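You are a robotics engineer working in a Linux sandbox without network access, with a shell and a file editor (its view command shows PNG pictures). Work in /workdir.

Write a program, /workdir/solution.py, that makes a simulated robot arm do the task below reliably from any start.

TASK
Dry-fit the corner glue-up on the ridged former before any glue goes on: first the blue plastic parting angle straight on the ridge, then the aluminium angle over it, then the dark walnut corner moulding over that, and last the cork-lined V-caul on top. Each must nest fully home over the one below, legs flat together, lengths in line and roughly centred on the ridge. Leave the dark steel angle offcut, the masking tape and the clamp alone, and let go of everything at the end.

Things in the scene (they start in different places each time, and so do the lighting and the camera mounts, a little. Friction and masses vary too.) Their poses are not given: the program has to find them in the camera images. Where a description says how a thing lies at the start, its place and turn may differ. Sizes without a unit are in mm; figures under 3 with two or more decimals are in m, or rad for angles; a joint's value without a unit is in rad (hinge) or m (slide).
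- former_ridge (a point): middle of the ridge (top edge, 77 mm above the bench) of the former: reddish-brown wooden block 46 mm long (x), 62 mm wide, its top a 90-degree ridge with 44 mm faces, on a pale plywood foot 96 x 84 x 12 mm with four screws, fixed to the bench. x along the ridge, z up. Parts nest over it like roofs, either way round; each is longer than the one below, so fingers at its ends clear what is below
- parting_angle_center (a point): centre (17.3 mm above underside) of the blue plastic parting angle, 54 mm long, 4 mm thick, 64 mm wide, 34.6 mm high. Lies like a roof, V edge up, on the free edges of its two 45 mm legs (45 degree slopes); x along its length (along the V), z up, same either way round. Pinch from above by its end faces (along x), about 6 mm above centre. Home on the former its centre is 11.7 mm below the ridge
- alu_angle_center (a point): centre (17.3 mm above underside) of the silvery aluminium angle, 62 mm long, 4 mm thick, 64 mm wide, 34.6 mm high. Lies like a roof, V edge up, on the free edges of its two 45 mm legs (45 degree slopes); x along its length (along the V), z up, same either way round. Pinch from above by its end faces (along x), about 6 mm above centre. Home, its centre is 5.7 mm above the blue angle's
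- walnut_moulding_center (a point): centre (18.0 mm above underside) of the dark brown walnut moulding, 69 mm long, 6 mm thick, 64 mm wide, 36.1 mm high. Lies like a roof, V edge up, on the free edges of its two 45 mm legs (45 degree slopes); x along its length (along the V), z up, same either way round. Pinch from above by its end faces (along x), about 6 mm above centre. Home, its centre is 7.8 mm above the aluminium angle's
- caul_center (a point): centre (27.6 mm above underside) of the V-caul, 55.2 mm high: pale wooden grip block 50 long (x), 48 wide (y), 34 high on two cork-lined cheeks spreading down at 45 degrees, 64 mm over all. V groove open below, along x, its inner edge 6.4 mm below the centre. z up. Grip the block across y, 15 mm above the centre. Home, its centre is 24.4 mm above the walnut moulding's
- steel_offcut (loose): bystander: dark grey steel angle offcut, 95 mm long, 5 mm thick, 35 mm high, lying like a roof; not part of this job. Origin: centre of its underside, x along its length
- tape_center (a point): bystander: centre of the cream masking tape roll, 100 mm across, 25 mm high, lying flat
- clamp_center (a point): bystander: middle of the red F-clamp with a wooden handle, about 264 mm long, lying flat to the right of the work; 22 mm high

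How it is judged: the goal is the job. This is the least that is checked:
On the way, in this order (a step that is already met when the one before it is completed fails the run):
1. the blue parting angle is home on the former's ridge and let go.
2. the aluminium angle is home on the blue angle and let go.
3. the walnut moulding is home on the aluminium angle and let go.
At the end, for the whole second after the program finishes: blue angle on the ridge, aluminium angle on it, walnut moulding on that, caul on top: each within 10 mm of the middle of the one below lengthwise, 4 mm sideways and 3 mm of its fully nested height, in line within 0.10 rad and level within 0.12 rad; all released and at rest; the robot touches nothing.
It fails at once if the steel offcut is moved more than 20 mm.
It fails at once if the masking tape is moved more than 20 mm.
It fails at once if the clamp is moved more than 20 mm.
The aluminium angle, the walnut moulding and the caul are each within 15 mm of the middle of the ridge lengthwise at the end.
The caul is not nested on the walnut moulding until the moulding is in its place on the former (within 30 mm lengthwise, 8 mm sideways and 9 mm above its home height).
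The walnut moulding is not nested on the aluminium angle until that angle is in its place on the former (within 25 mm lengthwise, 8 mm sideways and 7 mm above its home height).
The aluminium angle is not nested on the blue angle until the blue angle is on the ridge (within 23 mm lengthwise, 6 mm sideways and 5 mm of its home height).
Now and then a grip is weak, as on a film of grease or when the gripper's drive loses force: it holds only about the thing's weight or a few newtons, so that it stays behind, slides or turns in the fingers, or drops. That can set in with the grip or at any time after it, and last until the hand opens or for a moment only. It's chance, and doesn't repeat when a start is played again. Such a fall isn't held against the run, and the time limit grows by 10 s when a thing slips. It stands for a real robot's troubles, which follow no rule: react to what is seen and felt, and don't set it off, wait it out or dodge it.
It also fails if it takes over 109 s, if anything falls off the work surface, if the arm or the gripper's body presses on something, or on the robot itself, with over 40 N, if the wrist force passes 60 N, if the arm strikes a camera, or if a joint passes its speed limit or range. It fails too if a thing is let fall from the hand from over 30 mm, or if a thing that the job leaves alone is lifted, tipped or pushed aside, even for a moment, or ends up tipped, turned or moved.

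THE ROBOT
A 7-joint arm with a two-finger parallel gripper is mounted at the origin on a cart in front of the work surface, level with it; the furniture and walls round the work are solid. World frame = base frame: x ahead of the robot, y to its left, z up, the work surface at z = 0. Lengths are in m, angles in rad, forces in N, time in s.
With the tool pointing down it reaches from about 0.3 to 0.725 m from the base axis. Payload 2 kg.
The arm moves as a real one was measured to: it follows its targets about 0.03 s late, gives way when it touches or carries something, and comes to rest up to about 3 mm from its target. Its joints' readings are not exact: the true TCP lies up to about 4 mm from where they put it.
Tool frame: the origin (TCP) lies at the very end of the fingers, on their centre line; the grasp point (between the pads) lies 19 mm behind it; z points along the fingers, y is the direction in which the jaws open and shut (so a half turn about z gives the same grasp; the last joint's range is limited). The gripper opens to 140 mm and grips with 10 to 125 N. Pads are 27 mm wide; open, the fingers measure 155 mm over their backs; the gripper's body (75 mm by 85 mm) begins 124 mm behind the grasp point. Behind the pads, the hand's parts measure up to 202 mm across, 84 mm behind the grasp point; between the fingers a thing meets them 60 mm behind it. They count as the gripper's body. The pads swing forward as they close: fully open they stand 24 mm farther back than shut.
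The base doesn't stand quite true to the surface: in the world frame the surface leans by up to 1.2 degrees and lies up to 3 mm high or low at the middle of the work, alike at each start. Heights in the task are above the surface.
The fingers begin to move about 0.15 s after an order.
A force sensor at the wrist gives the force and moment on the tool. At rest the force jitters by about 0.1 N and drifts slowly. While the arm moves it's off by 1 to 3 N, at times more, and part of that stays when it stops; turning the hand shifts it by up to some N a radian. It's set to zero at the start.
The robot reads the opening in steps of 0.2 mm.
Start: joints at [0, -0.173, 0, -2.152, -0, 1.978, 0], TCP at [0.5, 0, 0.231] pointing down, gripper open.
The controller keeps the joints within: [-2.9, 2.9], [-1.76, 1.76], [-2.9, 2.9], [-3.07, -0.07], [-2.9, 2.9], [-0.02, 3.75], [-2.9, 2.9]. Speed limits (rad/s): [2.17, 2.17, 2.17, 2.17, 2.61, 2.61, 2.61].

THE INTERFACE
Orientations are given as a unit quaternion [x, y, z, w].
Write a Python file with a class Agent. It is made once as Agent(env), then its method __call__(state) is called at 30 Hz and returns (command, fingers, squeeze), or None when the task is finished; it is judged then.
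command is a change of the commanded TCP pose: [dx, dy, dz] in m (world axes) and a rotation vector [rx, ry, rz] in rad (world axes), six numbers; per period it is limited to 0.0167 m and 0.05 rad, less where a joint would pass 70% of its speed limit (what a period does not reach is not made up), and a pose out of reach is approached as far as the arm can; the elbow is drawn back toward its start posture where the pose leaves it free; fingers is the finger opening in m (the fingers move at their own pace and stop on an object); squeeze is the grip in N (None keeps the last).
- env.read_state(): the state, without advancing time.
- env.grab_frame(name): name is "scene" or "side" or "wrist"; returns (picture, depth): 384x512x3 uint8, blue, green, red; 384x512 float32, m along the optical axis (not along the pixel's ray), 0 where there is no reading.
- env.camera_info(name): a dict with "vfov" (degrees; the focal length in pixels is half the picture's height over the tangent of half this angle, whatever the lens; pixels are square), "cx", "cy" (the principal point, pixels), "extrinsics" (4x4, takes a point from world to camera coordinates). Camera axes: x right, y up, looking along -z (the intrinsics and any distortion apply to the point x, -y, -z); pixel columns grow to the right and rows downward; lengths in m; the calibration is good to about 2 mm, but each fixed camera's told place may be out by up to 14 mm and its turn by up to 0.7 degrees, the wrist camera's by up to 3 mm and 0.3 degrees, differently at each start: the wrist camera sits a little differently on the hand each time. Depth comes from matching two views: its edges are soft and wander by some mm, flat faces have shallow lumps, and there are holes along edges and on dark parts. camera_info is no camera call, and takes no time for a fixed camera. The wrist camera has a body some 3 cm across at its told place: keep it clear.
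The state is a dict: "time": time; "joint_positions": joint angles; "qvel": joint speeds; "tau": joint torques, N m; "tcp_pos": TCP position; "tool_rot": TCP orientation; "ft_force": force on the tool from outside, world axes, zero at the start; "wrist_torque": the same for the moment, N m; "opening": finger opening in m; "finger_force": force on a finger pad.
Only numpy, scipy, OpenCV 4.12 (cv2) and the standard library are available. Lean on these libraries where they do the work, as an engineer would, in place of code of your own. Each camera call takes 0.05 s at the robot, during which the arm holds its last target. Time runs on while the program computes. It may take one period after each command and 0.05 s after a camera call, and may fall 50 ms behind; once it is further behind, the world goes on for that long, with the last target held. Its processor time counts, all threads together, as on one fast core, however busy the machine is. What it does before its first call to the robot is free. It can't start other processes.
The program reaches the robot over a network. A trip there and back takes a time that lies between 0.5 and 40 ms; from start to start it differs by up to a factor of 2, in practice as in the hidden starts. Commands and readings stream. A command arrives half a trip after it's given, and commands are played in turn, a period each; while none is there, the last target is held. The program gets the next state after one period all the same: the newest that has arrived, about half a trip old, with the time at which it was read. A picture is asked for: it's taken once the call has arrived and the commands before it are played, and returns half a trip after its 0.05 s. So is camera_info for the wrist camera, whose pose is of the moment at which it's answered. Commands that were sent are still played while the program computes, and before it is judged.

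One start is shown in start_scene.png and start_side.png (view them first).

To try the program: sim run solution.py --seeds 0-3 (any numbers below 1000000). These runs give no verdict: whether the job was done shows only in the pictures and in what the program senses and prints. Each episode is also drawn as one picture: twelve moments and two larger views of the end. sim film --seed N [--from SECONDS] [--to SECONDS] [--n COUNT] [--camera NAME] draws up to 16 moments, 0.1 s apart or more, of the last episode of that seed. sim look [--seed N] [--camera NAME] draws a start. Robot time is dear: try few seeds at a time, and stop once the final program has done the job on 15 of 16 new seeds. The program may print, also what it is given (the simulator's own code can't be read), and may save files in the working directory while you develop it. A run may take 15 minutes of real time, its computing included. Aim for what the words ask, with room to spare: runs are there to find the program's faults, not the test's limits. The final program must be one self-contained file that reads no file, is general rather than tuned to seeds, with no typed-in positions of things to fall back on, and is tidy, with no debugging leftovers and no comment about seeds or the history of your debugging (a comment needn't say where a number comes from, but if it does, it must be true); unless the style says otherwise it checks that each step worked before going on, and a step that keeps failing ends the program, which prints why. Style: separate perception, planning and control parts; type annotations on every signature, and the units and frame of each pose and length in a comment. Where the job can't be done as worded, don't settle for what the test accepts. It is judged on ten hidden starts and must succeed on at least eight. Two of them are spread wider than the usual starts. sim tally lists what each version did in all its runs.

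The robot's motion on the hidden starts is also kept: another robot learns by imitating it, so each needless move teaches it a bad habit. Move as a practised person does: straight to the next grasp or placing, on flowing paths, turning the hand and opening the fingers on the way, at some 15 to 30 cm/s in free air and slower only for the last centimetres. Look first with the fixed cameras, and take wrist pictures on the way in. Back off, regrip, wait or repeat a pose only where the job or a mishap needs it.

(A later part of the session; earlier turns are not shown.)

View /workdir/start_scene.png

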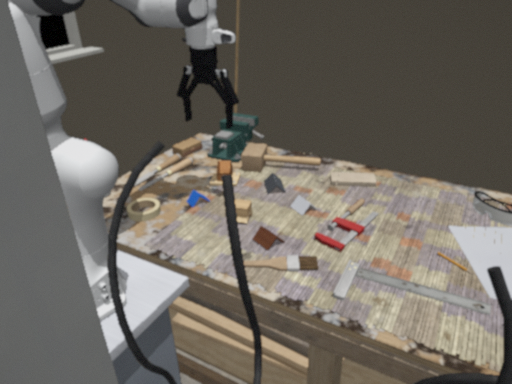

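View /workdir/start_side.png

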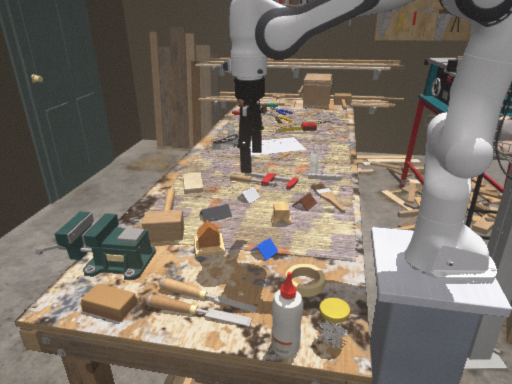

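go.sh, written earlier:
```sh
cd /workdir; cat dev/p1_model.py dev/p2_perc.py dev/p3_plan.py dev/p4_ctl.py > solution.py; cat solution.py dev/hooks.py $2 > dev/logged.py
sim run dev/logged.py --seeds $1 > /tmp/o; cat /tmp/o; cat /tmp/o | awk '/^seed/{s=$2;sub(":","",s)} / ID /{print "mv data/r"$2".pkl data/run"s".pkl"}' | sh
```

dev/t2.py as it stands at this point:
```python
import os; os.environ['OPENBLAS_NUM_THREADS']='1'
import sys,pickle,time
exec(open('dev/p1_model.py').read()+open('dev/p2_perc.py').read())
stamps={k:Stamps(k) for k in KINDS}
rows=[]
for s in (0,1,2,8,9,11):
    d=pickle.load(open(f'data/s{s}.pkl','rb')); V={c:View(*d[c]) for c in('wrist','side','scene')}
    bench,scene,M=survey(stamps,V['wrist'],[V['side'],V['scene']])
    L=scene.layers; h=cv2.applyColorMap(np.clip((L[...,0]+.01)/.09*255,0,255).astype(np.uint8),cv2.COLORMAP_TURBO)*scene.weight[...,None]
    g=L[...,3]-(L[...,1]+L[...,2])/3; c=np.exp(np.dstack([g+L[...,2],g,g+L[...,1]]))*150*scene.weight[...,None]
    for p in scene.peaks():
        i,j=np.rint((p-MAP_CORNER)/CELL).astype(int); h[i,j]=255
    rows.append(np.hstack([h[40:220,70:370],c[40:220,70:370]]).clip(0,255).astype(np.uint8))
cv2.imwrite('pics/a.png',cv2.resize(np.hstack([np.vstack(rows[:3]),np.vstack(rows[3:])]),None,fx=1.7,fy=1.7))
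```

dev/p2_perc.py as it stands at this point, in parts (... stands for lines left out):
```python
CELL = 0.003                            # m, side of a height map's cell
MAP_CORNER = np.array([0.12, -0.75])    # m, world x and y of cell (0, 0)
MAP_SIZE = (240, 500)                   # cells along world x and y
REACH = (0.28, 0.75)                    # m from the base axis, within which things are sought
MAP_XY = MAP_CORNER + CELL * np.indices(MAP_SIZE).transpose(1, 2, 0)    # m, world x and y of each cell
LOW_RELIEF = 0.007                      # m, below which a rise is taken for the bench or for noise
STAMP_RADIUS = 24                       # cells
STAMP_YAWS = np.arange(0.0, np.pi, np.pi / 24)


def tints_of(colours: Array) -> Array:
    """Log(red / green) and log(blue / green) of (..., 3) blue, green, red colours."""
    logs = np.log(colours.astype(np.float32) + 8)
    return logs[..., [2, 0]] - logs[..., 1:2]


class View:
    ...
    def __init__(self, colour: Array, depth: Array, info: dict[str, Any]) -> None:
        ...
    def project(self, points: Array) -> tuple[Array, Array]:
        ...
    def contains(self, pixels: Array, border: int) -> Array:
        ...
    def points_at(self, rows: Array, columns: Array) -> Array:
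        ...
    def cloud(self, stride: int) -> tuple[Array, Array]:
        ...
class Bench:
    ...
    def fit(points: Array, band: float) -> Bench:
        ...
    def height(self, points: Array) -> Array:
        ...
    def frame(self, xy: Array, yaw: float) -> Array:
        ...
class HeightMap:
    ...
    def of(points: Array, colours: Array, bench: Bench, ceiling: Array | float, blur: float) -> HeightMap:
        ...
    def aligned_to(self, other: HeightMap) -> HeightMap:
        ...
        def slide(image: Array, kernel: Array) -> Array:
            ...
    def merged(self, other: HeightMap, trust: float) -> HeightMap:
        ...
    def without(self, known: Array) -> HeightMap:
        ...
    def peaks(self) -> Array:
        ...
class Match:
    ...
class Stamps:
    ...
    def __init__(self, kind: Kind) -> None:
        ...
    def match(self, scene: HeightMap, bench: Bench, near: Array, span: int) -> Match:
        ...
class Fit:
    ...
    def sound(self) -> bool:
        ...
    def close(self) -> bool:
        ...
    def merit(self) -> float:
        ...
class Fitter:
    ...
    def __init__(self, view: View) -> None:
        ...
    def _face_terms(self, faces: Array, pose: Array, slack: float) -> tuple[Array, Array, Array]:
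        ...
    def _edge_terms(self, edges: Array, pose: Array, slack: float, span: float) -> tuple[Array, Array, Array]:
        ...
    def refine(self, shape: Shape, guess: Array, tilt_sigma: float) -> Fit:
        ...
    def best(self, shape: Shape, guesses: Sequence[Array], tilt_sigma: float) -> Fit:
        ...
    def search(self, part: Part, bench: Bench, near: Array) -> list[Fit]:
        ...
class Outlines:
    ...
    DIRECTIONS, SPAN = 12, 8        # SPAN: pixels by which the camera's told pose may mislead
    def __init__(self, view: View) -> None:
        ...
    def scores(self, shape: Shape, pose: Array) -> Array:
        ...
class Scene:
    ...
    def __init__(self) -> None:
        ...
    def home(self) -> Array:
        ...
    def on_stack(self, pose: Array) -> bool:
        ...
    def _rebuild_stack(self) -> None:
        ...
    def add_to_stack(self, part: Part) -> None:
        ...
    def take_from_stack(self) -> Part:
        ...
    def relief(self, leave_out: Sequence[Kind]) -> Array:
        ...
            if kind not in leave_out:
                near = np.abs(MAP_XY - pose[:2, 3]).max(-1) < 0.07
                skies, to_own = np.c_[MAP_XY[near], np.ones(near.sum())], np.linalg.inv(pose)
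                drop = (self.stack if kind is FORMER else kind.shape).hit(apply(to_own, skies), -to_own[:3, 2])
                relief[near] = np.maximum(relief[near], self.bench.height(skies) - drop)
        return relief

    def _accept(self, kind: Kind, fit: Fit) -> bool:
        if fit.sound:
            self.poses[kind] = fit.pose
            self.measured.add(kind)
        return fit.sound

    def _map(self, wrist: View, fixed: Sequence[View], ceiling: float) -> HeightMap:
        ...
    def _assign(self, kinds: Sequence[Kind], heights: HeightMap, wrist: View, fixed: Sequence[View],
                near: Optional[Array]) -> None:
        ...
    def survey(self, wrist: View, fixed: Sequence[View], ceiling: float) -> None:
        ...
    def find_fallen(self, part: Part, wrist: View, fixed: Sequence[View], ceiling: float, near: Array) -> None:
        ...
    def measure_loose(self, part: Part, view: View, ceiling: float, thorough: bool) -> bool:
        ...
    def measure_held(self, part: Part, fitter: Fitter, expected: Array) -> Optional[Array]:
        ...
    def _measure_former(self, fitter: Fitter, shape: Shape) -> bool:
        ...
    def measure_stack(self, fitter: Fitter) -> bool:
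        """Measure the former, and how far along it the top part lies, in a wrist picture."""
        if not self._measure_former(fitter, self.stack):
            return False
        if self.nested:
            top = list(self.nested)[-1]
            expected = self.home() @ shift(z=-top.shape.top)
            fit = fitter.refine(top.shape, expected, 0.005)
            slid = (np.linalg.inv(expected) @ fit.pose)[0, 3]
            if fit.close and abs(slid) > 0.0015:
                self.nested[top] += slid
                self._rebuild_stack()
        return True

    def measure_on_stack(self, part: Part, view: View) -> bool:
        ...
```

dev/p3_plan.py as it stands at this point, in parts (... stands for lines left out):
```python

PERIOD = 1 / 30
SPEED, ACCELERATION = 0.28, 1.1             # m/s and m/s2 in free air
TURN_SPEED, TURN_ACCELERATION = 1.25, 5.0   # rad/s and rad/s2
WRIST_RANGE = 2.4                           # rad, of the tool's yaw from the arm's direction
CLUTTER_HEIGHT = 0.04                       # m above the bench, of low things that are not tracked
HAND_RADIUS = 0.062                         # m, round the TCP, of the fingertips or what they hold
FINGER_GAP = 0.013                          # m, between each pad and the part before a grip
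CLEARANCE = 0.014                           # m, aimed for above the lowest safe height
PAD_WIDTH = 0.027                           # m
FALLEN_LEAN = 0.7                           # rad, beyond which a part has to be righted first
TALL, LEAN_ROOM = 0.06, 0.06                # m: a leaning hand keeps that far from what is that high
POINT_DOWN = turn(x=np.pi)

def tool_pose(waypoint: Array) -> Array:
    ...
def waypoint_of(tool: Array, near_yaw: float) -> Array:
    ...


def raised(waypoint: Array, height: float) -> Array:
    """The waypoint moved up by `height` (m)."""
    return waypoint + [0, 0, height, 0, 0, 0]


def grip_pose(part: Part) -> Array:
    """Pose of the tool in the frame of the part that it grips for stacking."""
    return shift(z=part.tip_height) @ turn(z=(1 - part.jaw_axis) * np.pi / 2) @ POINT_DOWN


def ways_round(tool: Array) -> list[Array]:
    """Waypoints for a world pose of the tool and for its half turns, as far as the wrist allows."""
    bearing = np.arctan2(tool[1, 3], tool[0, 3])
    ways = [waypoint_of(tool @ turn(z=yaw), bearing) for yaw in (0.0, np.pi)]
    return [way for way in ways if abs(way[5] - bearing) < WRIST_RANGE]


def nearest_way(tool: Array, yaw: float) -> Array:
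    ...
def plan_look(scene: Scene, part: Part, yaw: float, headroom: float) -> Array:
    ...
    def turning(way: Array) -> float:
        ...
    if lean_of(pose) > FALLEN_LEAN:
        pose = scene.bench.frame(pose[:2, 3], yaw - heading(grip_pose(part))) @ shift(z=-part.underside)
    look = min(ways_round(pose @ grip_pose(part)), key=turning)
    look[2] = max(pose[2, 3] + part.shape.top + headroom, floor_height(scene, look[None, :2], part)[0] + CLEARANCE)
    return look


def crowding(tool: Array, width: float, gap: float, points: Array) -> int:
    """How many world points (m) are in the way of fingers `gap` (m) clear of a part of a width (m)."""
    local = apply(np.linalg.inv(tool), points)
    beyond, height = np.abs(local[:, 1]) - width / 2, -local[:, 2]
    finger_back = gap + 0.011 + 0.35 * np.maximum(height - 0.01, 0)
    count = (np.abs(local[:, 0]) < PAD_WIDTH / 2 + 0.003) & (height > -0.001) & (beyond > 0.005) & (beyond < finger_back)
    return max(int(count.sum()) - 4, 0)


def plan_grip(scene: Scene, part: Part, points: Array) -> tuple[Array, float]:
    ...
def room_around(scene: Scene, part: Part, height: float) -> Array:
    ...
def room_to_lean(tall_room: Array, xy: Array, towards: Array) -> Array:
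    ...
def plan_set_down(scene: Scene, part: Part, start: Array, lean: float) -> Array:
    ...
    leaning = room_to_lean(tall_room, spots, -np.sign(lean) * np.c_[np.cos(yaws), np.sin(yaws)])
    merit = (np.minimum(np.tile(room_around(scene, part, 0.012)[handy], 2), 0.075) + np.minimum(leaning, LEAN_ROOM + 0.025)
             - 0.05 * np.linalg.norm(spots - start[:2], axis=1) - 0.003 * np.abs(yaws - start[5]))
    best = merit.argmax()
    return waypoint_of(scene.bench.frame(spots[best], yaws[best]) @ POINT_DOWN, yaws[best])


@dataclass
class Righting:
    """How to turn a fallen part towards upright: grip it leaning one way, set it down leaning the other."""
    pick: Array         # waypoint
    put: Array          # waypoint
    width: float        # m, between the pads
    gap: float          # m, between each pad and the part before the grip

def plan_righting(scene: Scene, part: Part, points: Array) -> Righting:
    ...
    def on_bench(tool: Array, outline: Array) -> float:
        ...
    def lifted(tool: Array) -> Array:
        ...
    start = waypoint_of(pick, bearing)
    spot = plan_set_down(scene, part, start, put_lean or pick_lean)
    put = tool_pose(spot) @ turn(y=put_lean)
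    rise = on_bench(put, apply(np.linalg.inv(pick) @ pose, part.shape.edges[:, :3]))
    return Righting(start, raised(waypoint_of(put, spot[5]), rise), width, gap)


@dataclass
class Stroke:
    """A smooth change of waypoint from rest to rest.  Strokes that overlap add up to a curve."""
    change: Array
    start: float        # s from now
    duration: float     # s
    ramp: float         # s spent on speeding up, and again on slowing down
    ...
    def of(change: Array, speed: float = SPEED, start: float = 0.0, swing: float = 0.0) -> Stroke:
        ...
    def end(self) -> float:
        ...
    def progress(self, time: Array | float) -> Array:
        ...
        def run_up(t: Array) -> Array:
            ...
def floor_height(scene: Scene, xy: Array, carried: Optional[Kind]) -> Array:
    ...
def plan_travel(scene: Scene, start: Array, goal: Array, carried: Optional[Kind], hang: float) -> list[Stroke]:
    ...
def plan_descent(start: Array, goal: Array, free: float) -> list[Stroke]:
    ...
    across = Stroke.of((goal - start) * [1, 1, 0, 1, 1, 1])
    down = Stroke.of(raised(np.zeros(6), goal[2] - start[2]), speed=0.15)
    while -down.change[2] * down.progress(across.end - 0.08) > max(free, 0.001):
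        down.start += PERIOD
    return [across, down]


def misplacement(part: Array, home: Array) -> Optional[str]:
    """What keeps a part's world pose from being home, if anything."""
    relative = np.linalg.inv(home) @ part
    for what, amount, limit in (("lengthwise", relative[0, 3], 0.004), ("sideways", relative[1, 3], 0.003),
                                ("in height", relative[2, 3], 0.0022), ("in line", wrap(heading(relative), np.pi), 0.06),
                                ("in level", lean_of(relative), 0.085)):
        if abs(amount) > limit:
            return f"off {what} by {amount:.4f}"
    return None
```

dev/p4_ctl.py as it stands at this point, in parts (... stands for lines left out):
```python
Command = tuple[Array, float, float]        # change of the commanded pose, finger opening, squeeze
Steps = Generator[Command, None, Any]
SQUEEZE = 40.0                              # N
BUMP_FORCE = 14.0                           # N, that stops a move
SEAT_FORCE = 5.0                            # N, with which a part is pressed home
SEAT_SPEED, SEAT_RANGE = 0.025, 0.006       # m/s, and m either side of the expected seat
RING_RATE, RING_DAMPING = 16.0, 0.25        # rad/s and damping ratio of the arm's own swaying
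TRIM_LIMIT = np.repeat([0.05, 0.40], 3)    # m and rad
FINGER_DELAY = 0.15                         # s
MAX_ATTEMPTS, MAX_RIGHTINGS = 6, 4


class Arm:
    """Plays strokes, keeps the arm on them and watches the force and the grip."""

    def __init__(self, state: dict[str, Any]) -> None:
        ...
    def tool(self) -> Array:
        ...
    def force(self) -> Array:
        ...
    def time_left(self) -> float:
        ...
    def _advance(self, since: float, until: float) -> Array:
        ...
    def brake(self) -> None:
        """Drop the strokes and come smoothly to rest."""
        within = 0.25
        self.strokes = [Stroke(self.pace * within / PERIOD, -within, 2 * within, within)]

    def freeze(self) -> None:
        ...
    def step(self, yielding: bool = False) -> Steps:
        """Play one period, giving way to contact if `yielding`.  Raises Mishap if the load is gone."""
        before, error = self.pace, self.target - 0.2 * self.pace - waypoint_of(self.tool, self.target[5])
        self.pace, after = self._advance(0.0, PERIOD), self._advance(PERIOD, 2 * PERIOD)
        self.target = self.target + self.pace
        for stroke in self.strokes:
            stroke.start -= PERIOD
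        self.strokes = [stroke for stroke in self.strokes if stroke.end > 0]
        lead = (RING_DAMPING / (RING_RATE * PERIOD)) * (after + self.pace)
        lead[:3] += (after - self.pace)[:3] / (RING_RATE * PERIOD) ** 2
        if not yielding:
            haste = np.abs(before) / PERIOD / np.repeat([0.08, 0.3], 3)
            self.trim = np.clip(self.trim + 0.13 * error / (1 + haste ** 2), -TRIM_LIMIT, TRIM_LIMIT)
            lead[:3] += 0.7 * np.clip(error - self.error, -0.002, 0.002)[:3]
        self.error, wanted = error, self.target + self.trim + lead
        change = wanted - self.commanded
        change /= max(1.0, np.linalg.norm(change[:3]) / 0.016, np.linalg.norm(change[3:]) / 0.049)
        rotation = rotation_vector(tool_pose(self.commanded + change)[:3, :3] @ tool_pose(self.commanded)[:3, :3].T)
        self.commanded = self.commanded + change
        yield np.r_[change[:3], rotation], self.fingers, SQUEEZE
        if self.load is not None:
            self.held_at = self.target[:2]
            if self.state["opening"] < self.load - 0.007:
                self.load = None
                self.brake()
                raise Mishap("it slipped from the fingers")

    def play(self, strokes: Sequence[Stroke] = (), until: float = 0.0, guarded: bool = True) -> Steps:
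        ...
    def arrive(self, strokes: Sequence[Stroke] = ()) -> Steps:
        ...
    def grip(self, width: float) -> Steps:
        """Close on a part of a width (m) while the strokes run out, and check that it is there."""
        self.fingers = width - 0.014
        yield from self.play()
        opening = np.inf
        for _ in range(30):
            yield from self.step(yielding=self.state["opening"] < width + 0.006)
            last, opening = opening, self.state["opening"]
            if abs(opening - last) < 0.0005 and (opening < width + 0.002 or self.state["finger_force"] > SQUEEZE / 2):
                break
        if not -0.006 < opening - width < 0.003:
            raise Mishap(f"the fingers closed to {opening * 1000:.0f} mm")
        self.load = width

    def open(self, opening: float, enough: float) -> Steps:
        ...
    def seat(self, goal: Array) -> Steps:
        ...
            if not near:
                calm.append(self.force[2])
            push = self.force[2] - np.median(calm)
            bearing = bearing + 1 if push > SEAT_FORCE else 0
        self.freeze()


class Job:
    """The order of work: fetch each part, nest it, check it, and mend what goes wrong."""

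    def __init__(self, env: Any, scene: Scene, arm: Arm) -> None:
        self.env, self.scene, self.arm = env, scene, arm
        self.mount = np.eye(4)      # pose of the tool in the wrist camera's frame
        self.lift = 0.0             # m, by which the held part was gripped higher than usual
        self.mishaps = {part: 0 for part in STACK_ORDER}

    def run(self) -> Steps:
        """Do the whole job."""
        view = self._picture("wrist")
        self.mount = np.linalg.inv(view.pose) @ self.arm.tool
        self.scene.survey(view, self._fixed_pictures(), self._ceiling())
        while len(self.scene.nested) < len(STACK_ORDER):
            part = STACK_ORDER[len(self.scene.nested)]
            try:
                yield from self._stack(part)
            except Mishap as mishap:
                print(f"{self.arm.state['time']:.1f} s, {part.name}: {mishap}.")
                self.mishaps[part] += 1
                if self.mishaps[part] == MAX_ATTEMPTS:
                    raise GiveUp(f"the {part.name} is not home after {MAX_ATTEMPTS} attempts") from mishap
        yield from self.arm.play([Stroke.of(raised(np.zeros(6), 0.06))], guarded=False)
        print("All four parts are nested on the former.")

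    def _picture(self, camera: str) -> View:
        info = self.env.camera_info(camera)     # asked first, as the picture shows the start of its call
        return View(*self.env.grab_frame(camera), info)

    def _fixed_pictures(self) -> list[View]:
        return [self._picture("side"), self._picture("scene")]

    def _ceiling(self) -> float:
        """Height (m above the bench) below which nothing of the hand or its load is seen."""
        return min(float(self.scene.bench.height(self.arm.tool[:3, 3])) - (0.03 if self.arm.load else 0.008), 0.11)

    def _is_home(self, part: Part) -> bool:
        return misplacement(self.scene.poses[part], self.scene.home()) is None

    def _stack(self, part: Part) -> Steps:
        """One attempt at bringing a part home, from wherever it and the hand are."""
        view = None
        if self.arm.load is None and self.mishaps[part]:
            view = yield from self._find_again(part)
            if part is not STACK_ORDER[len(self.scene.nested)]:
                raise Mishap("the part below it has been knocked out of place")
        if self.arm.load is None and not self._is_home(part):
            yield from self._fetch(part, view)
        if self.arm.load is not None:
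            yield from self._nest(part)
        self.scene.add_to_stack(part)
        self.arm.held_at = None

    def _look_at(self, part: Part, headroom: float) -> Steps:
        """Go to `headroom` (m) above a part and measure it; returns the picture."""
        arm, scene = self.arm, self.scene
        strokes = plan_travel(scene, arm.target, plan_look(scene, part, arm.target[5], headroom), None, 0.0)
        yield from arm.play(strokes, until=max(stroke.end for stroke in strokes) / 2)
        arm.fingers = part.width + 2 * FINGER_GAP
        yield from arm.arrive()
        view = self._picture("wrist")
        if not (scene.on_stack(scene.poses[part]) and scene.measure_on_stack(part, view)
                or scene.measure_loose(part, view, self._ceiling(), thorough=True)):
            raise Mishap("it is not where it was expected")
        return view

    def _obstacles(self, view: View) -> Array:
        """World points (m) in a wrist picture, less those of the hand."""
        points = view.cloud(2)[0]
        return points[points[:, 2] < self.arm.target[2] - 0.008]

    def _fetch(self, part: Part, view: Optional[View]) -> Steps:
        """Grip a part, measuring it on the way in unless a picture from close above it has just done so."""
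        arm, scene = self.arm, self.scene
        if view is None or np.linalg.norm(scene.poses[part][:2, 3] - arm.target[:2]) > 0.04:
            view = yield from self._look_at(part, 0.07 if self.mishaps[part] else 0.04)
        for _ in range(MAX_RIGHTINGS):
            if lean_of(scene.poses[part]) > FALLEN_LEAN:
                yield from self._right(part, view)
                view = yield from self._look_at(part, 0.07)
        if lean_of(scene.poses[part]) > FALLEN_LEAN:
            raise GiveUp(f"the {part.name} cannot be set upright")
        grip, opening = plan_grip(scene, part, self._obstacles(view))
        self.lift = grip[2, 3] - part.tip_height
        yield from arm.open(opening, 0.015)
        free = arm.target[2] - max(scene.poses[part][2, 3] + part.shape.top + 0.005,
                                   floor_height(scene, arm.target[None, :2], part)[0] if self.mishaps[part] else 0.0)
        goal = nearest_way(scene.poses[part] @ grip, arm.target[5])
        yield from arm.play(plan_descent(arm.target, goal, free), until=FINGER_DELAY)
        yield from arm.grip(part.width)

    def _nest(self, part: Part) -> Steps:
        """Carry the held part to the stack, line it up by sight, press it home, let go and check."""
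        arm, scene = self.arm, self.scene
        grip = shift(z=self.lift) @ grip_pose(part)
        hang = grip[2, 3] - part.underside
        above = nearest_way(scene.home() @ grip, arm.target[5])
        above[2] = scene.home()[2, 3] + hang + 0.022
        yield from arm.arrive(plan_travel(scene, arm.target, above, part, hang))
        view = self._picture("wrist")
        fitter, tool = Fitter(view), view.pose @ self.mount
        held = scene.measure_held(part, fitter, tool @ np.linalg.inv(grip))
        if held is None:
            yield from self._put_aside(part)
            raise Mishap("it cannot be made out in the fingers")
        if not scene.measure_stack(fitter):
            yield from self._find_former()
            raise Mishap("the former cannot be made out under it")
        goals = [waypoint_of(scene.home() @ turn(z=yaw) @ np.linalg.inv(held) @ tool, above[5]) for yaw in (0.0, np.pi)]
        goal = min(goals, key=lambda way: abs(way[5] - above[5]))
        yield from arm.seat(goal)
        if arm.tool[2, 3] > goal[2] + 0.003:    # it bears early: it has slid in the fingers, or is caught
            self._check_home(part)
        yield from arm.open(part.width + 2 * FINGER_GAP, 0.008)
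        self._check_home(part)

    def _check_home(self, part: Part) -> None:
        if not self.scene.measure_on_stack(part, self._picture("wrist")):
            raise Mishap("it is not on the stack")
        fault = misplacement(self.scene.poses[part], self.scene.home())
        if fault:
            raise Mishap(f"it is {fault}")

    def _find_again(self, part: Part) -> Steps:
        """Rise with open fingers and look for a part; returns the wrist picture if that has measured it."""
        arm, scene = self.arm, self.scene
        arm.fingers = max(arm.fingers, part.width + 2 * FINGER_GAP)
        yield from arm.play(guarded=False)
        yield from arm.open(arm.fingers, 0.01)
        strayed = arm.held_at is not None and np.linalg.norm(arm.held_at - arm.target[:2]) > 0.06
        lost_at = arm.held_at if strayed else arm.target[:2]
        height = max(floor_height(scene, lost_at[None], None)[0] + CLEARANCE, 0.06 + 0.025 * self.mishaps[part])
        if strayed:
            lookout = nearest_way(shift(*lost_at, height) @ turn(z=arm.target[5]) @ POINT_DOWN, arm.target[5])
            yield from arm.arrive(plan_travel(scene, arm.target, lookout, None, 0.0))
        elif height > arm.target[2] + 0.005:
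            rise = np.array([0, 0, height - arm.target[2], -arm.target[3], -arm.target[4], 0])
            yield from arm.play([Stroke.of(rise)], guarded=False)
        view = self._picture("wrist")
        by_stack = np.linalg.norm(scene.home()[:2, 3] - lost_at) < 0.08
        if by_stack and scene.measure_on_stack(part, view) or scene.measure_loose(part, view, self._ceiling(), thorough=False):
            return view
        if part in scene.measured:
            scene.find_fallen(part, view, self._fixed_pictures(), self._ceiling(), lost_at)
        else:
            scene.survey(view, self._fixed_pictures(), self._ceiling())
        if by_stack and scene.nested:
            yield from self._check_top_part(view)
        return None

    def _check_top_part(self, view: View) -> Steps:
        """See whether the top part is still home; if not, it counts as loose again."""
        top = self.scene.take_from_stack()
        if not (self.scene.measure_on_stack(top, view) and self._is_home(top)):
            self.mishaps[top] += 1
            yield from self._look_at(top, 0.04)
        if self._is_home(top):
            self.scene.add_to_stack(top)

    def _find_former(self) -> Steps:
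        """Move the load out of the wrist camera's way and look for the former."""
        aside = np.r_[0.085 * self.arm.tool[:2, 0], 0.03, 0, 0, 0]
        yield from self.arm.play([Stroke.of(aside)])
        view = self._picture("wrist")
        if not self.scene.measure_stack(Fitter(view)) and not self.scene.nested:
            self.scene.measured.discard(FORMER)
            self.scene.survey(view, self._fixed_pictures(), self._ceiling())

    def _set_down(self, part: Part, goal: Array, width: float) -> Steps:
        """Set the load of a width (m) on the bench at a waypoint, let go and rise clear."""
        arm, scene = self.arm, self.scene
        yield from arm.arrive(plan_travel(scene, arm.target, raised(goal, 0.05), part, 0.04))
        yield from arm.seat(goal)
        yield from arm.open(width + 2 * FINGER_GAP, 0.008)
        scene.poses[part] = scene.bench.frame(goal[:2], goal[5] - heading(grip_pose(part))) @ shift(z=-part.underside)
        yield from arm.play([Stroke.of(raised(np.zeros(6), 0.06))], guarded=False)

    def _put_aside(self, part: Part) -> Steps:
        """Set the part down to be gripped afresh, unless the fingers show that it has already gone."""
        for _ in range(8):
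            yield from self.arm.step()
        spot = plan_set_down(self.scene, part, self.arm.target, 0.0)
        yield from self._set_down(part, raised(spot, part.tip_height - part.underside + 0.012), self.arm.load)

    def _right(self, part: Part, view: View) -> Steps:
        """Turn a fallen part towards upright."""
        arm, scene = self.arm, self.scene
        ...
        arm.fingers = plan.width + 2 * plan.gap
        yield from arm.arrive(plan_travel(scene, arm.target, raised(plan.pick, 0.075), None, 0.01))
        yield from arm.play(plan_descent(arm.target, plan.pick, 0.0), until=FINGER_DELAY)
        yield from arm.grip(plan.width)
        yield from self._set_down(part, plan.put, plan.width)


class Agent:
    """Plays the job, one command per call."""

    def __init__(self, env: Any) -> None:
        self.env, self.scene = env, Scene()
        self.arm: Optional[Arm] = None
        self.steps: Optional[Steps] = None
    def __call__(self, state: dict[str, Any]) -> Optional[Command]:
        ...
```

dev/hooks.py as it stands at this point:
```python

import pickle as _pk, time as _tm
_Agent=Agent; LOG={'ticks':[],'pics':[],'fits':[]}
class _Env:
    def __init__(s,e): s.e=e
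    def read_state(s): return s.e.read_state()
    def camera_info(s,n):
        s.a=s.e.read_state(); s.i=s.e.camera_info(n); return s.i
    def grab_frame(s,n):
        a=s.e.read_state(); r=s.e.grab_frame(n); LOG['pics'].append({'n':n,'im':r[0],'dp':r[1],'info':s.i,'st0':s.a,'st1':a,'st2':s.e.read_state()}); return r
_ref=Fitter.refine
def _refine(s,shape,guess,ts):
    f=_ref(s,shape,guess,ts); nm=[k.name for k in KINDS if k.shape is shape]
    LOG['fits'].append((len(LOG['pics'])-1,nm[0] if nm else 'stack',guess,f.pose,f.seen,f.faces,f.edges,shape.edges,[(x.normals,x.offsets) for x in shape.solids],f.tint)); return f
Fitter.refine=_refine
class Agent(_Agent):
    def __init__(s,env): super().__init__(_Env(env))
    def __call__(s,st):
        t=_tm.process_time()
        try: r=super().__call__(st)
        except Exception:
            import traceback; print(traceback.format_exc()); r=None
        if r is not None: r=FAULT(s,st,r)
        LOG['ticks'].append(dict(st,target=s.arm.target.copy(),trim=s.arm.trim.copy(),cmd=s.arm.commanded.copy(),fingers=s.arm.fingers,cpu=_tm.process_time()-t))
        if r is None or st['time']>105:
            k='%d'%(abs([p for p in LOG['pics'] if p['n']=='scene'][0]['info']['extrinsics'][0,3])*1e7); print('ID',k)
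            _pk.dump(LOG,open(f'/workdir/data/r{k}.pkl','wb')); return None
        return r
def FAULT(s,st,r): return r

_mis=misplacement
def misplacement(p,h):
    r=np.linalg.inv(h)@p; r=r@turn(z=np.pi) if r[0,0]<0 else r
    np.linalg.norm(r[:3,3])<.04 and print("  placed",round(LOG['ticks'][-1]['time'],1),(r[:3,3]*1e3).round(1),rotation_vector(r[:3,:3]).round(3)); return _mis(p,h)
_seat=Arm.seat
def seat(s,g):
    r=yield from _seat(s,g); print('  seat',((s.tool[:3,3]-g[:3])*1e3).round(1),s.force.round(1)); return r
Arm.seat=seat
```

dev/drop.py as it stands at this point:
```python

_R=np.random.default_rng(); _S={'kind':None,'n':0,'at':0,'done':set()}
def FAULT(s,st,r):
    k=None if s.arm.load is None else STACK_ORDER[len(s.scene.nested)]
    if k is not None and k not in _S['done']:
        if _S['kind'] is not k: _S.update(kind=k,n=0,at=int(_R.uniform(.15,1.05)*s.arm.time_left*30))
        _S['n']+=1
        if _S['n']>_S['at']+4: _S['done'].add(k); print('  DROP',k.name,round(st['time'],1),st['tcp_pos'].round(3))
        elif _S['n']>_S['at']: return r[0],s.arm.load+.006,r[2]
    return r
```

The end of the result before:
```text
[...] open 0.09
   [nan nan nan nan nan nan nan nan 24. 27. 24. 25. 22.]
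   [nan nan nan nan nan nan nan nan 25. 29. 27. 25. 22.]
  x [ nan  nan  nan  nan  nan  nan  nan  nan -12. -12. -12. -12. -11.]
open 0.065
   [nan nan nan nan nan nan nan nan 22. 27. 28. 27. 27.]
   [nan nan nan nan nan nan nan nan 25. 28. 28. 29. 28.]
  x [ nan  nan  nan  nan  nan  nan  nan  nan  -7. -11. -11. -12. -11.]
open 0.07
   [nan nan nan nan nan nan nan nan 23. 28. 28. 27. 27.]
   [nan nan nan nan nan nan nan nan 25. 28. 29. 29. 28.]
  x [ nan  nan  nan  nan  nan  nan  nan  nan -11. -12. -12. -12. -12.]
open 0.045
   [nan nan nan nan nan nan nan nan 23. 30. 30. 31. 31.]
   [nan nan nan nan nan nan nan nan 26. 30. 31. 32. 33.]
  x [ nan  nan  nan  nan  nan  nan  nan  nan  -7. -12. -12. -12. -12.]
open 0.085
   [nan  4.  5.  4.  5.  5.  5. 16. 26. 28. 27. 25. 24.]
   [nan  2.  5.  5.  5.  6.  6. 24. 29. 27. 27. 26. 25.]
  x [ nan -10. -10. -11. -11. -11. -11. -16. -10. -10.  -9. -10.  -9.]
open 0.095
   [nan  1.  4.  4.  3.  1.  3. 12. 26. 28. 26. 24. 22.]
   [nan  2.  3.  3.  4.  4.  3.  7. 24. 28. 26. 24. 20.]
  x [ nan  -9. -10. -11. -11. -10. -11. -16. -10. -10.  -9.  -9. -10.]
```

```bash
cd /workdir; python3 - <<'E'
p=open('dev/p2_perc.py').read()
p=p.replace('''    def _accept(self''','''    def surroundings(self, part: Part, view: View, ceiling: float) -> Array:
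        """Height (m) per map cell of all but the part, from the models and a wrist picture, with a margin."""
        own = self.relief([kind for kind in KINDS if kind is not part])
        seen = self._map(view, (), ceiling)
        other = (seen.weight > 0.5) & (seen.layers[..., 0] > LOW_RELIEF) & (cv2.dilate(own, np.ones((7, 7), np.uint8)) == 0)
        return np.maximum(cv2.dilate(self.relief([part]), np.ones((5, 5), np.uint8)), other * seen.layers[..., 0])

    def _accept(self''')
p=p.replace('''def tints_of(''','''def look_up(cells: Array, xy: Array) -> Array:
    """The values that a map's cells hold at world xy (..., 2) (m)."""
    index = np.clip(np.rint((xy - MAP_CORNER) / CELL).astype(int), 0, np.array(MAP_SIZE) - 1)
    return cells[index[..., 0], index[..., 1]]


def tints_of(''')
p=p.replace('''            slid = (np.linalg.inv(expected) @ fit.pose)[0, 3]
''','''            slid, _, rise = (np.linalg.inv(expected) @ fit.pose)[:3, 3]
            if fit.seen > 0.04 and not (top.has_tint(fit.tint) and abs(rise) < 0.0035):
                return False
''').replace('"""Measure the former, and how far along it the top part lies, in a wrist picture."""','"""Measure the former in a wrist picture, and see that the top part is on it and how far along."""')
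open('dev/p2_perc.py','w').write(p)

p=open('dev/p3_plan.py').read()
a=p.index('def crowding'); b=p.index('@dataclass\nclass Stroke')
p=p[:a]+'''def finger_points(width: float, gap: float) -> Array:
    """Points (m, tool frame) of the room that the fingers take, open by `gap` (m) round a part of a width (m)."""
    heights = np.array([0.0, 0.015, 0.03, 0.045, 0.062, 0.07, 0.08, 0.1, 0.125])
    backs = gap + np.interp(heights, [0.062, 0.08], [0.008, 0.032])
    halves = np.interp(heights, [0.062, 0.07], [PAD_WIDTH / 2, 0.019])
    return np.array([[across * half, side * (width / 2 + beyond), -height]
                     for height, back, half in zip(heights, backs, halves) for across in (-1, 0, 1)
                     for side in (-1, 1) for beyond in np.linspace(0.004, back, 4)])


def intrusion(bench: Bench, relief: Array, points: Array) -> float:
    """Summed depth (m) by which world points lie under a relief (m per map cell); 0 if all are clear."""
    return float(np.maximum(look_up(relief, points[:, :2]) + 0.0015 - bench.height(points), 0).sum())


def room_around(scene: Scene, part: Part, height: float) -> Array:
    """Per map cell, the distance (m) to the nearest other thing that is higher than `height` (m)."""
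    relief = np.maximum(scene.relief([part]), cv2.medianBlur(scene.clutter, 3))
    return CELL * cv2.distanceTransform((relief < height).astype(np.uint8), cv2.DIST_L2, 3)


def room_to_lean(tall_room: Array, xy: Array, towards: Array) -> Array:
    """Least distance (m) from tall things of a hand at world xy (m) that leans along a level unit vector."""
    return np.min([look_up(tall_room, xy + distance * towards) for distance in (0.1, 0.16, 0.22, 0.3, 0.38)], axis=0)


def can_lean(tool: Array, tall_room: Array) -> bool:
    """Whether the arm can take a leaning world pose of the tool, clear of tall things."""
    wrist = apply(tool, np.array([0.0, 0.0, -0.4]))
    towards = -tool[:2, 2] / np.linalg.norm(tool[:2, 2])
    return 0.36 < np.linalg.norm(wrist[:2]) < 0.70 and room_to_lean(tall_room, tool[:2, 3], towards) > LEAN_ROOM


def rise_to_touch(bench: Bench, tool: Array, width: float, load: Array) -> float:
    """The rise (m) of a world pose of the tool at which its pads or load (points, m, tool frame) just touch the bench."""
    pads = np.array([[x, y, 0.0] for x in (-PAD_WIDTH / 2, PAD_WIDTH / 2) for y in (-width / 2, width / 2)])
    return float(-bench.height(apply(tool, np.vstack([pads, load]))).min())


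def plan_free_spot(scene: Scene, part: Part, start: Array, lean: float) -> Array:
    """Waypoint on the bench at a free spot near a waypoint, with room to turn the tool by `lean` (rad) about its y.

    The jaws point at the arm's base there, so that the hand leans sideways.
    """
    reach = np.linalg.norm(MAP_XY, axis=-1)
    spots = MAP_XY[(reach > 0.42) & (reach < 0.6) & (MAP_XY[..., 0] > 0.36)]
    spots, sides = np.tile(spots, (2, 1)), np.repeat([np.pi / 2, -np.pi / 2], len(spots))
    yaws = np.arctan2(spots[:, 1], spots[:, 0]) + sides
    leaning = room_to_lean(room_around(scene, part, TALL), spots, -np.sign(lean) * np.c_[np.cos(yaws), np.sin(yaws)])
    merit = (np.minimum(look_up(room_around(scene, part, 0.012), spots), 0.075) + np.minimum(leaning, LEAN_ROOM + 0.025)
             - 0.05 * np.linalg.norm(spots - start[:2], axis=1) - 0.003 * np.abs(yaws - start[5]))
    best = merit.argmax()
    return waypoint_of(scene.bench.frame(spots[best], yaws[best]) @ POINT_DOWN, yaws[best])


@dataclass
class Grip:
    """How to take hold of a part."""
    pick: Array                     # waypoint
    width: float                    # m, between the pads
    opening: float                  # m, of the fingers on the way down
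    lift: float = 0.0               # m, by which the grip is higher on the part than usual
    put: Optional[Array] = None     # waypoint at which to set it down, if this grip will not do for stacking


def plan_put(scene: Scene, part: Part, pick: Array, width: float, lean: float, room_for: float) -> Array:
    """Waypoint that sets down a part gripped at waypoint `pick`, the tool leaning (rad) about its y, with room for a lean (rad)."""
    spot = plan_free_spot(scene, part, pick, room_for)
    put = tool_pose(spot) @ turn(y=lean)
    load = apply(np.linalg.inv(tool_pose(pick)) @ scene.poses[part], part.shape.edges[:, :3])
    return raised(waypoint_of(put, spot[5]), rise_to_touch(scene.bench, put, width, load))


def upright_lean(tool: Array, pose: Array) -> float:
    """The lean (rad) about its y at which the tool holds a part upright, given the world poses of both."""
    up = tool[:3, :3].T @ pose[:3, 2]
    return float(np.arctan2(up[0], -up[2]))


def plan_regrip_on_stack(scene: Scene, part: Part, yaw: float) -> Grip:
    """Grip of a part askew on the stack.  An angle is drawn to the middle, where the fingers clear what is below."""
    pose = scene.poses[part]
    along = apply(np.linalg.inv(pose), scene.home()[:3, 3])[0] if part.jaw_axis == 0 else 0.0
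    opening = min(part.width + 2 * (abs(along) + FINGER_GAPS[0]), 0.14)
    return Grip(nearest_way(pose @ shift(along) @ grip_pose(part), yaw), part.width, opening)


def plan_upright_grip(scene: Scene, part: Part, relief: Array, yaw: float) -> Grip:
    """The plainest grip that clears the relief (m per map cell): at need higher, narrower, off centre or leaning."""
    pose, fingers = scene.poses[part], {gap: finger_points(part.width, gap) for gap in FINGER_GAPS}
    best, tall_room = None, None
    for lean, aside, lift, gap in product((0.0, 0.3, -0.3, 0.6, -0.6), (0.0, 0.008, -0.008), (0.0, 0.005, 0.01), FINGER_GAPS):
        tool = (pose @ shift(z=lift) @ grip_pose(part) @ shift(z=part.tip_height) @ turn(y=lean)
                @ shift(x=aside, z=-part.tip_height))
        if lean:
            tall_room = room_around(scene, part, TALL) if tall_room is None else tall_room
            if not lift or not can_lean(tool, tall_room):
                continue
        depth = intrusion(scene.bench, relief, apply(tool, fingers[gap]))
        if best is None or depth < 0.8 * best[0]:
            best = depth, tool, lean, lift, gap
        if depth == 0:
            break
    _, tool, lean, lift, gap = best
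    if not lean:
        return Grip(nearest_way(tool, yaw), part.width, part.width + 2 * gap, lift)
    pick = nearest_way(tool, bearing_of(tool))
    lean = upright_lean(tool_pose(pick), pose)
    return Grip(pick, part.width, part.width + 2 * gap, put=plan_put(scene, part, pick, part.width, lean, lean))


def plan_righting(scene: Scene, part: Part, relief: Array) -> Grip:
    """Turn a fallen part a quarter turn: grip it leaning one way and set it down leaning the other.

    Where the relief (m per map cell) or the arm leaves no room to lean, it is only moved to a free spot.
    """
    pose = scene.poses[part]
    axis = 0 if abs(pose[2, 0]) < 0.7 else 1
    jaw, width = pose[:3, axis], part.widths[axis]
    down = (jaw * jaw[2] - [0, 0, 1]) / np.sqrt(1 - jaw[2] ** 2)
    straight = make_pose(np.c_[np.cross(jaw, down), jaw, down], apply(pose, np.array([0, 0, part.hubs[axis]])))
    straight = tool_pose(nearest_way(straight, bearing_of(pose)))
    roll = float(np.clip(upright_lean(straight, pose), -np.pi / 2, np.pi / 2))
    pick_lean, put_lean = -0.45 * roll, 0.55 * roll

    def off_bench(tool: Array) -> Array:
        return shift(z=max(rise_to_touch(scene.bench, tool, width, np.zeros((0, 3))) + 0.003, 0.0)) @ tool

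    def depth(tool: Array, gap: float) -> float:
        return intrusion(scene.bench, relief, apply(tool, finger_points(width, gap)))

    tool = off_bench(straight @ turn(y=pick_lean))
    if depth(tool, FINGER_GAPS[-1]) > 0.01 or not can_lean(tool, room_around(scene, part, TALL)):
        tool, put_lean = min((off_bench(shift(z=lift) @ straight) for lift in (0.0, 0.008, 0.016)),
                             key=lambda option: depth(option, FINGER_GAPS[-1])), 0.0
    pick, gap = waypoint_of(tool, bearing_of(pose)), min(FINGER_GAPS, key=lambda option: depth(tool, option))
    return Grip(pick, width, width + 2 * gap, put=plan_put(scene, part, pick, width, put_lean, put_lean or pick_lean))


def plan_grip(scene: Scene, part: Part, view: View, ceiling: float, yaw: float) -> Grip:
    """How to take a part that a wrist picture has just measured, from a hand `ceiling` (m) high at `yaw` (rad)."""
    if scene.on_stack(scene.poses[part]):
        return plan_regrip_on_stack(scene, part, yaw)
    relief = scene.surroundings(part, view, ceiling)
    if lean_of(scene.poses[part]) > FALLEN_LEAN:
        return plan_righting(scene, part, relief)
    return plan_upright_grip(scene, part, relief, yaw)


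'''+p[b:]
p=p.replace("FINGER_GAP = 0.013                          # m, between each pad and the part before a grip","FINGER_GAPS = (0.013, 0.009, 0.006)         # m, between each pad and the part, by preference")
p=p.replace("bearing = np.arctan2(tool[1, 3], tool[0, 3])","bearing = bearing_of(tool)").replace('''def grip_pose''','''def bearing_of(pose: Array) -> float:
    """Direction (rad) in which a world pose lies from the arm's base."""
    return float(np.arctan2(pose[1, 3], pose[0, 3]))


def grip_pose''')
p=p.replace("def misplacement(part: Array, home: Array)","def misplacement(part: Array, home: Array, lengthwise: float = 0.004)").replace('relative[0, 3], 0.004)','relative[0, 3], lengthwise)').replace('from being home, if anything."""','from being home, if anything; it may be off by `lengthwise` (m)."""')
open('dev/p3_plan.py','w').write(p)

p=open('dev/p4_ctl.py').read()
p=p.replace("self.load - 0.007","self.load - 0.005").replace("-0.006 < opening","-0.005 < opening")
p=p.replace('''come smoothly to rest."""
        within = 0.25''','''come to rest, the sooner if going down."""
        within = 0.1 if self.pace[2] < -0.001 else 0.25''')
a=p.index('class Job:'); b=p.index('class Agent:')
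p=p[:a]+'''class Job:
    """The order of work: fetch each part, nest it, check it, and mend what goes wrong."""

    def __init__(self, env: Any, scene: Scene, arm: Arm) -> None:
        self.env, self.scene, self.arm = env, scene, arm
        self.mount = np.eye(4)      # pose of the tool in the wrist camera's frame
        self.lift = 0.0             # m, by which the held part was gripped higher than usual
        self.mishaps = {part: 0 for part in STACK_ORDER}

    def run(self) -> Steps:
        """Do the whole job."""
        view = self._picture("wrist")
        self.mount = np.linalg.inv(view.pose) @ self.arm.tool
        self.scene.survey(view, self._fixed_pictures(), self._ceiling())
        astray = False
        while len(self.scene.nested) < len(STACK_ORDER):
            part = STACK_ORDER[len(self.scene.nested)]
            try:
                yield from self._stack(part, astray)
                astray = False
            except Mishap as mishap:
                print(f"{self.arm.state['time']:.1f} s, {part.name}: {mishap}.")
                astray = True
                self.mishaps[part] += 1
                if self.mishaps[part] == MAX_ATTEMPTS:
                    raise GiveUp(f"the {part.name} is not home after {MAX_ATTEMPTS} attempts") from mishap
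        yield from self.arm.play([Stroke.of(raised(np.zeros(6), 0.06))], guarded=False)
        print("All four parts are nested on the former.")

    def _picture(self, camera: str) -> View:
        info = self.env.camera_info(camera)     # asked first, as the picture shows the start of its call
        return View(*self.env.grab_frame(camera), info)

    def _fixed_pictures(self) -> list[View]:
        return [self._picture("side"), self._picture("scene")]

    def _ceiling(self) -> float:
        """Height (m above the bench) below which nothing of the hand or its load is seen."""
        return min(float(self.scene.bench.height(self.arm.tool[:3, 3])) - (0.03 if self.arm.load else 0.008), 0.11)

    def _stack(self, part: Part, astray: bool) -> Steps:
        """One attempt at bringing a part home; if `astray`, it may not be where it was last seen."""
        arm, scene, view = self.arm, self.scene, None
        if arm.load is None and astray:
            view = yield from self._find_again(part)
        if arm.load is None and misplacement(scene.poses[part], scene.home()):
            yield from self._fetch(part, view)
        if arm.load is not None:
            yield from self._nest(part)
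        scene.add_to_stack(part)
        arm.held_at = None

    def _look_at(self, part: Part) -> Steps:
        """Go above a part, turning the hand and setting the fingers on the way, and measure it; returns the picture."""
        arm, scene = self.arm, self.scene
        above = plan_look(scene, part, arm.target[5], 0.065 if self.mishaps[part] else 0.04)
        strokes = plan_travel(scene, arm.target, above, None, 0.0)
        yield from arm.play(strokes, until=max(stroke.end for stroke in strokes) / 2)
        arm.fingers = part.width + 2 * FINGER_GAPS[0]
        yield from arm.arrive()
        view = self._picture("wrist")
        if not (scene.on_stack(scene.poses[part]) and scene.measure_on_stack(part, view)
                or scene.measure_loose(part, view, self._ceiling(), thorough=True)):
            raise Mishap("it is not where it was expected")
        return view

    def _fetch(self, part: Part, view: Optional[View]) -> Steps:
        """Grip a part for stacking.  It is measured on the way in, unless `view` has just done so from right above."""
        arm, scene = self.arm, self.scene
        for _ in range(MAX_MOVES):
            xy = scene.poses[part][:2, 3]
            if view is None or np.linalg.norm(xy - arm.target[:2]) > 0.04 or arm.target[2] < floor_height(scene, xy[None], part)[0]:
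                view = yield from self._look_at(part)
            grip = plan_grip(scene, part, view, self._ceiling(), arm.target[5])
            yield from arm.open(grip.opening, 0.02)
            top = scene.poses[part][2, 3] + part.shape.top + 0.005
            if self.mishaps[part]:
                top = max(top, floor_height(scene, xy[None], part)[0])
            free = arm.target[2] - top if grip.put is None else 0.0
            yield from arm.play(plan_descent(arm.target, grip.pick, free), until=FINGER_DELAY)
            yield from arm.grip(grip.width)
            if grip.put is None:
                self.lift = grip.lift
                return
            print(f"{arm.state['time']:.1f} s, {part.name}: it lies badly and is set down afresh.")
            yield from self._set_down(part, grip.put)
            view = None
        raise GiveUp(f"the {part.name} cannot be laid so that it can be gripped for stacking")

    def _nest(self, part: Part) -> Steps:
        """Carry the held part to the stack, line it up by sight, press it home, let go and check."""
        arm, scene = self.arm, self.scene
        grip = shift(z=self.lift) @ grip_pose(part)
        hang = grip[2, 3] - part.underside
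        above = nearest_way(scene.home() @ grip, arm.target[5])
        above[2] = scene.home()[2, 3] + hang + 0.022
        yield from arm.arrive(plan_travel(scene, arm.target, above, part, hang))
        view = self._picture("wrist")
        fitter, tool = Fitter(view), view.pose @ self.mount
        held = scene.measure_held(part, fitter, tool @ np.linalg.inv(grip))
        if held is None:
            yield from self._put_aside(part)
            raise Mishap("it cannot be made out in the fingers")
        if not scene.measure_stack(fitter):
            yield from self._inspect_stack(part)
            raise Mishap("the stack cannot be made out under it")
        goals = [waypoint_of(scene.home() @ turn(z=yaw) @ np.linalg.inv(held) @ tool, above[5]) for yaw in (0.0, np.pi)]
        goal = min(goals, key=lambda way: abs(way[5] - above[5]))
        yield from arm.seat(goal)
        if arm.tool[2, 3] > goal[2] + 0.003:    # it bears early: it has slid in the fingers, or is caught
            self._check_home(part)
        yield from arm.open(part.width + 2 * FINGER_GAPS[0], 0.008)
        self._check_home(part)

    def _check_home(self, part: Part) -> None:
        if not self.scene.measure_on_stack(part, self._picture("wrist")):
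            raise Mishap("it is not on the stack")
        fault = misplacement(self.scene.poses[part], self.scene.home())
        if fault:
            raise Mishap(f"it is {fault}")

    def _find_again(self, part: Part) -> Steps:
        """Look for a part from above where it was last held; returns the wrist picture if that has measured it."""
        arm, scene = self.arm, self.scene
        arm.fingers = max(arm.fingers, part.width + 2 * FINGER_GAPS[0])
        yield from arm.play(guarded=False)
        yield from arm.open(arm.fingers, 0.01)
        strayed = arm.held_at is not None and np.linalg.norm(arm.held_at - arm.target[:2]) > 0.06
        lost_at = arm.held_at if strayed else arm.target[:2]
        height = max(floor_height(scene, lost_at[None], None)[0] + CLEARANCE, 0.06 + 0.025 * self.mishaps[part])
        lookout = nearest_way(shift(*lost_at, height) @ turn(z=arm.target[5]) @ POINT_DOWN, arm.target[5])
        if strayed:
            yield from arm.arrive(plan_travel(scene, arm.target, lookout, None, 0.0))
        elif height > arm.target[2] + 0.005:
            yield from arm.play([Stroke.of(raised(np.zeros(6), height - arm.target[2]))], guarded=False)
        view = self._picture("wrist")
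        by_stack = np.linalg.norm(scene.home()[:2, 3] - lost_at) < 0.08
        if by_stack and scene.measure_on_stack(part, view) or scene.measure_loose(part, view, self._ceiling(), thorough=False):
            return view
        if part in scene.measured:
            scene.find_fallen(part, view, self._fixed_pictures(), self._ceiling(), lost_at)
        else:
            scene.survey(view, self._fixed_pictures(), self._ceiling())
        return None

    def _inspect_stack(self, part: Part) -> Steps:
        """Move the load out of the wrist camera's way and look at the stack; a top part out of place counts as loose again."""
        arm, scene = self.arm, self.scene
        yield from arm.play([Stroke.of(np.r_[0.085 * arm.tool[:2, 0], 0.03, 0, 0, 0])])
        view = self._picture("wrist")
        if not scene.nested:
            if not scene.measure_stack(Fitter(view)):
                scene.measured.discard(FORMER)
                scene.survey(view, self._fixed_pictures(), self._ceiling())
            return
        top = scene.take_from_stack()
        if scene.measure_on_stack(top, view) and not misplacement(scene.poses[top], scene.home(), 0.007):
            scene.add_to_stack(top)
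            return
        print(f"{arm.state['time']:.1f} s, {top.name}: it has been knocked out of place.")
        self.mishaps[top] += 1
        yield from self._put_aside(part)
        arm.held_at = scene.home()[:2, 3]

    def _set_down(self, part: Part, goal: Array) -> Steps:
        """Set the held part on the bench at a waypoint, let go and rise clear."""
        arm, scene = self.arm, self.scene
        yield from arm.arrive(plan_travel(scene, arm.target, raised(goal, 0.05), part, 0.04))
        yield from arm.seat(goal)
        yield from arm.open(arm.load + 2 * FINGER_GAPS[0], 0.008)
        scene.poses[part] = scene.bench.frame(goal[:2], goal[5] - heading(grip_pose(part))) @ shift(z=-part.underside)
        yield from arm.play([Stroke.of(raised(np.zeros(6), 0.06))], guarded=False)

    def _put_aside(self, part: Part) -> Steps:
        """Set the held part down at a free spot, unless the fingers show that it has already gone."""
        for _ in range(8):
            yield from self.arm.step()
        spot = plan_free_spot(self.scene, part, self.arm.target, 0.0)
        yield from self._set_down(part, raised(spot, part.tip_height - part.underside + self.lift + 0.005))


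'''+p[b:]
p=p.replace("MAX_ATTEMPTS, MAX_RIGHTINGS = 6, 4","MAX_ATTEMPTS = 6                            # per part\nMAX_MOVES = 5                               # grips in one attempt, those that right a part included").replace("if self.mishaps[part] == MAX","if self.mishaps[part] >= MAX")
open('dev/p4_ctl.py','w').write(p)
h=open('dev/hooks.py').read()
h=h.replace("def misplacement(p,h):","def misplacement(p,h,*a):").replace("_mis(p,h)","_mis(p,h,*a)").replace("'dp':r[1]","'dp':r[1] if len(LOG['pics'])<45 else None").replace("shape.edges,[","shape.edges.astype(np.float16),[")
h+='''
_pg=plan_grip
def plan_grip(*a):
    g=_pg(*a)
    if g.lift or g.put is not None or abs(g.opening-g.width-.026)>1e-4: print('  grip',g.pick.round(2),round(g.opening-g.width,3),g.lift,g.put is not None)
    return g
'''
open('dev/hooks.py','w').write(h)
d=open('dev/drop.py').read().replace("at=int(_R.uniform(.15,1.05)*s.arm.time_left*30)","at=int(max(s.arm.time_left-_R.uniform(.42,.68),.4)*30)"); open('dev/drop2.py','w').write(d)
E
sh dev/go.sh 102,103,105 dev/drop2.py| grep -v -e drawn -e ID -e seat
```

```text
seed 102: ran (19.22 s, 2.45 s of it while the program computed)
  peaks (forces smoothed over 0.04 s; joint_speed as a share of its limit): {'wrist_N': 3.55, 'joint_speed': 0.65}
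  printed:
      DROP blue parting angle 4.2 [ 0.537 -0.311  0.106]
    4.4 s, blue parting angle: it slipped from the fingers.
    6.5 s, blue parting angle: it is not where it was expected.
    8.4 s, blue parting angle: it is not where it was expected.
    10.5 s, blue parting angle: it is not where it was expected.
    12.5 s, blue parting angle: it is not where it was expected.
      grip [ 0.53 -0.26  0.02  0.34 -0.61  0.56] 0.026 0.0 True
    17.9 s, blue parting angle: the fingers closed to 50 mm.
    Stopped: the blue parting angle is not home after 6 attempts.
seed 103: ran (55.95 s, 2.99 s of it while the program computed)
  peaks (forces smoothed over 0.04 s; joint_speed as a share of its limit): {'wrist_N': 17.24, 'joint_speed': 0.77}
  printed:
      DROP blue parting angle 3.9 [ 0.558 -0.256  0.107]
    4.1 s, blue parting angle: it slipped from the fingers.
      placed 10.6 [0.5 0.6 0.1] [ 0.015 -0.009  0.006]
      DROP aluminium angle 13.6 [ 0.609 -0.312  0.111]
    13.8 s, aluminium angle: it slipped from the fingers.
      placed 14.1 [9.9 1.5 0.1] [-0.     0.005  0.   ]
      grip [ 0.66 -0.28  0.06 -0.02  0.    0.36] 0.046 0.0 False
      placed 16.6 [1.2 0.9 0.2] [ 0.007 -0.006 -0.   ]
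      DROP walnut moulding 21.1 [ 0.617 -0.221  0.117]
    21.3 s, walnut moulding: it slipped from the fingers.
      grip [ 0.65 -0.15  0.01  0.   -0.71  0.03] 0.026 0.0 True
    26.7 s, walnut moulding: it lies badly and is set down afresh.
      placed 36.6 [-0.6  0.8  0.4] [ 0.021 -0.005 -0.004]
      DROP V-caul 40.7 [ 0.645 -0.207  0.143]
    41.0 s, V-caul: it slipped from the fingers.
      grip [ 0.61 -0.23  0.03 -0.19 -0.11 -0.72] 0.026 0.005 False
      placed 48.5 [-1.4  0.2 14.7] [-0.025 -0.004 -0.018]
    48.5 s, V-caul: it is off in height by 0.0147.
      placed 49.8 [-8.6 -0.8 14.9] [-0.019  0.003 -0.01 ]
    49.9 s, V-caul: it is off lengthwise by -0.0086.
      placed 51.2 [-12.4  -1.2  14.8] [-0.011 -0.005 -0.016]
    51.2 s, V-caul: it is off lengthwise by -0.0124.
      placed 52.9 [ 3.1 -0.3 -0.3] [ 0.002 -0.011  0.004]
    53.0 s, V-caul: the stack cannot be made out under it.
      placed 54.4 [-9.3 -0.2 14.7] [-0.016 -0.008 -0.017]
    54.4 s, V-caul: it is off lengthwise by -0.0093.
    Stopped: the V-caul is not home after 6 attempts.
seed 105: ran (82.86 s, 3.06 s of it while the program computed)
  peaks (forces smoothed over 0.04 s; joint_speed as a share of its limit): {'wrist_N': 8.72, 'joint_speed': 0.59}
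  printed:
      DROP blue parting angle 4.7 [ 0.616 -0.15   0.106]
    4.9 s, blue parting angle: it slipped from the fingers.
      placed 5.2 [0.2 0.7 0.2] [ 0.011 -0.001  0.006]
      DROP aluminium angle 8.7 [ 0.59  -0.162  0.111]
    9.0 s, aluminium angle: it slipped from the fingers.
    10.6 s, aluminium angle: it is not where it was expected.
      grip [ 0.61 -0.06  0.02  0.01 -0.02 -0.94] 0.026 0.0 True
    14.7 s, aluminium angle: the fingers closed to 48 mm.
      grip [ 0.49 -0.21  0.01  0.57 -0.41  0.95] 0.026 0.0 True
    20.9 s, aluminium angle: it lies badly and is set down afresh.
    30.8 s, blue parting angle: it has been knocked out of place.
    34.8 s, aluminium angle: the stack cannot be made out under it.
      grip [ 0.5  -0.08  0.01  0.66 -0.24  1.22] 0.026 0.0 True
    39.5 s, blue parting angle: it lies badly and is set down afresh.
      placed 49.6 [0.9 0.3 0.2] [ 0.019 -0.005  0.006]
      placed 55.0 [0.2 0.8 0.6] [ 0.005 -0.009 -0.008]
      DROP walnut moulding 58.2 [ 0.619 -0.073  0.117]
    58.4 s, walnut moulding: it slipped from the fingers.
      placed 58.7 [4.8 0.5 0.1] [ 0.022 -0.006  0.007]
      grip [ 0.62 -0.12  0.07 -0.01  0.03 -0.02] 0.036 0.0 False
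      placed 61.0 [0.  0.3 0.3] [ 0.023 -0.007 -0.004]
      DROP V-caul 64.9 [ 0.566 -0.064  0.141]
    65.1 s, V-caul: it slipped from the fingers.
      grip [ 0.46 -0.16  0.02  0.68  0.21 -1.29] 0.026 0.0 True
    71.2 s, V-caul: it lies badly and is set down afresh.
      placed 80.8 [ 0.9  2.  -0.9] [ 0.033  0.    -0.029]
    All four parts are nested on the former.
3 run
```

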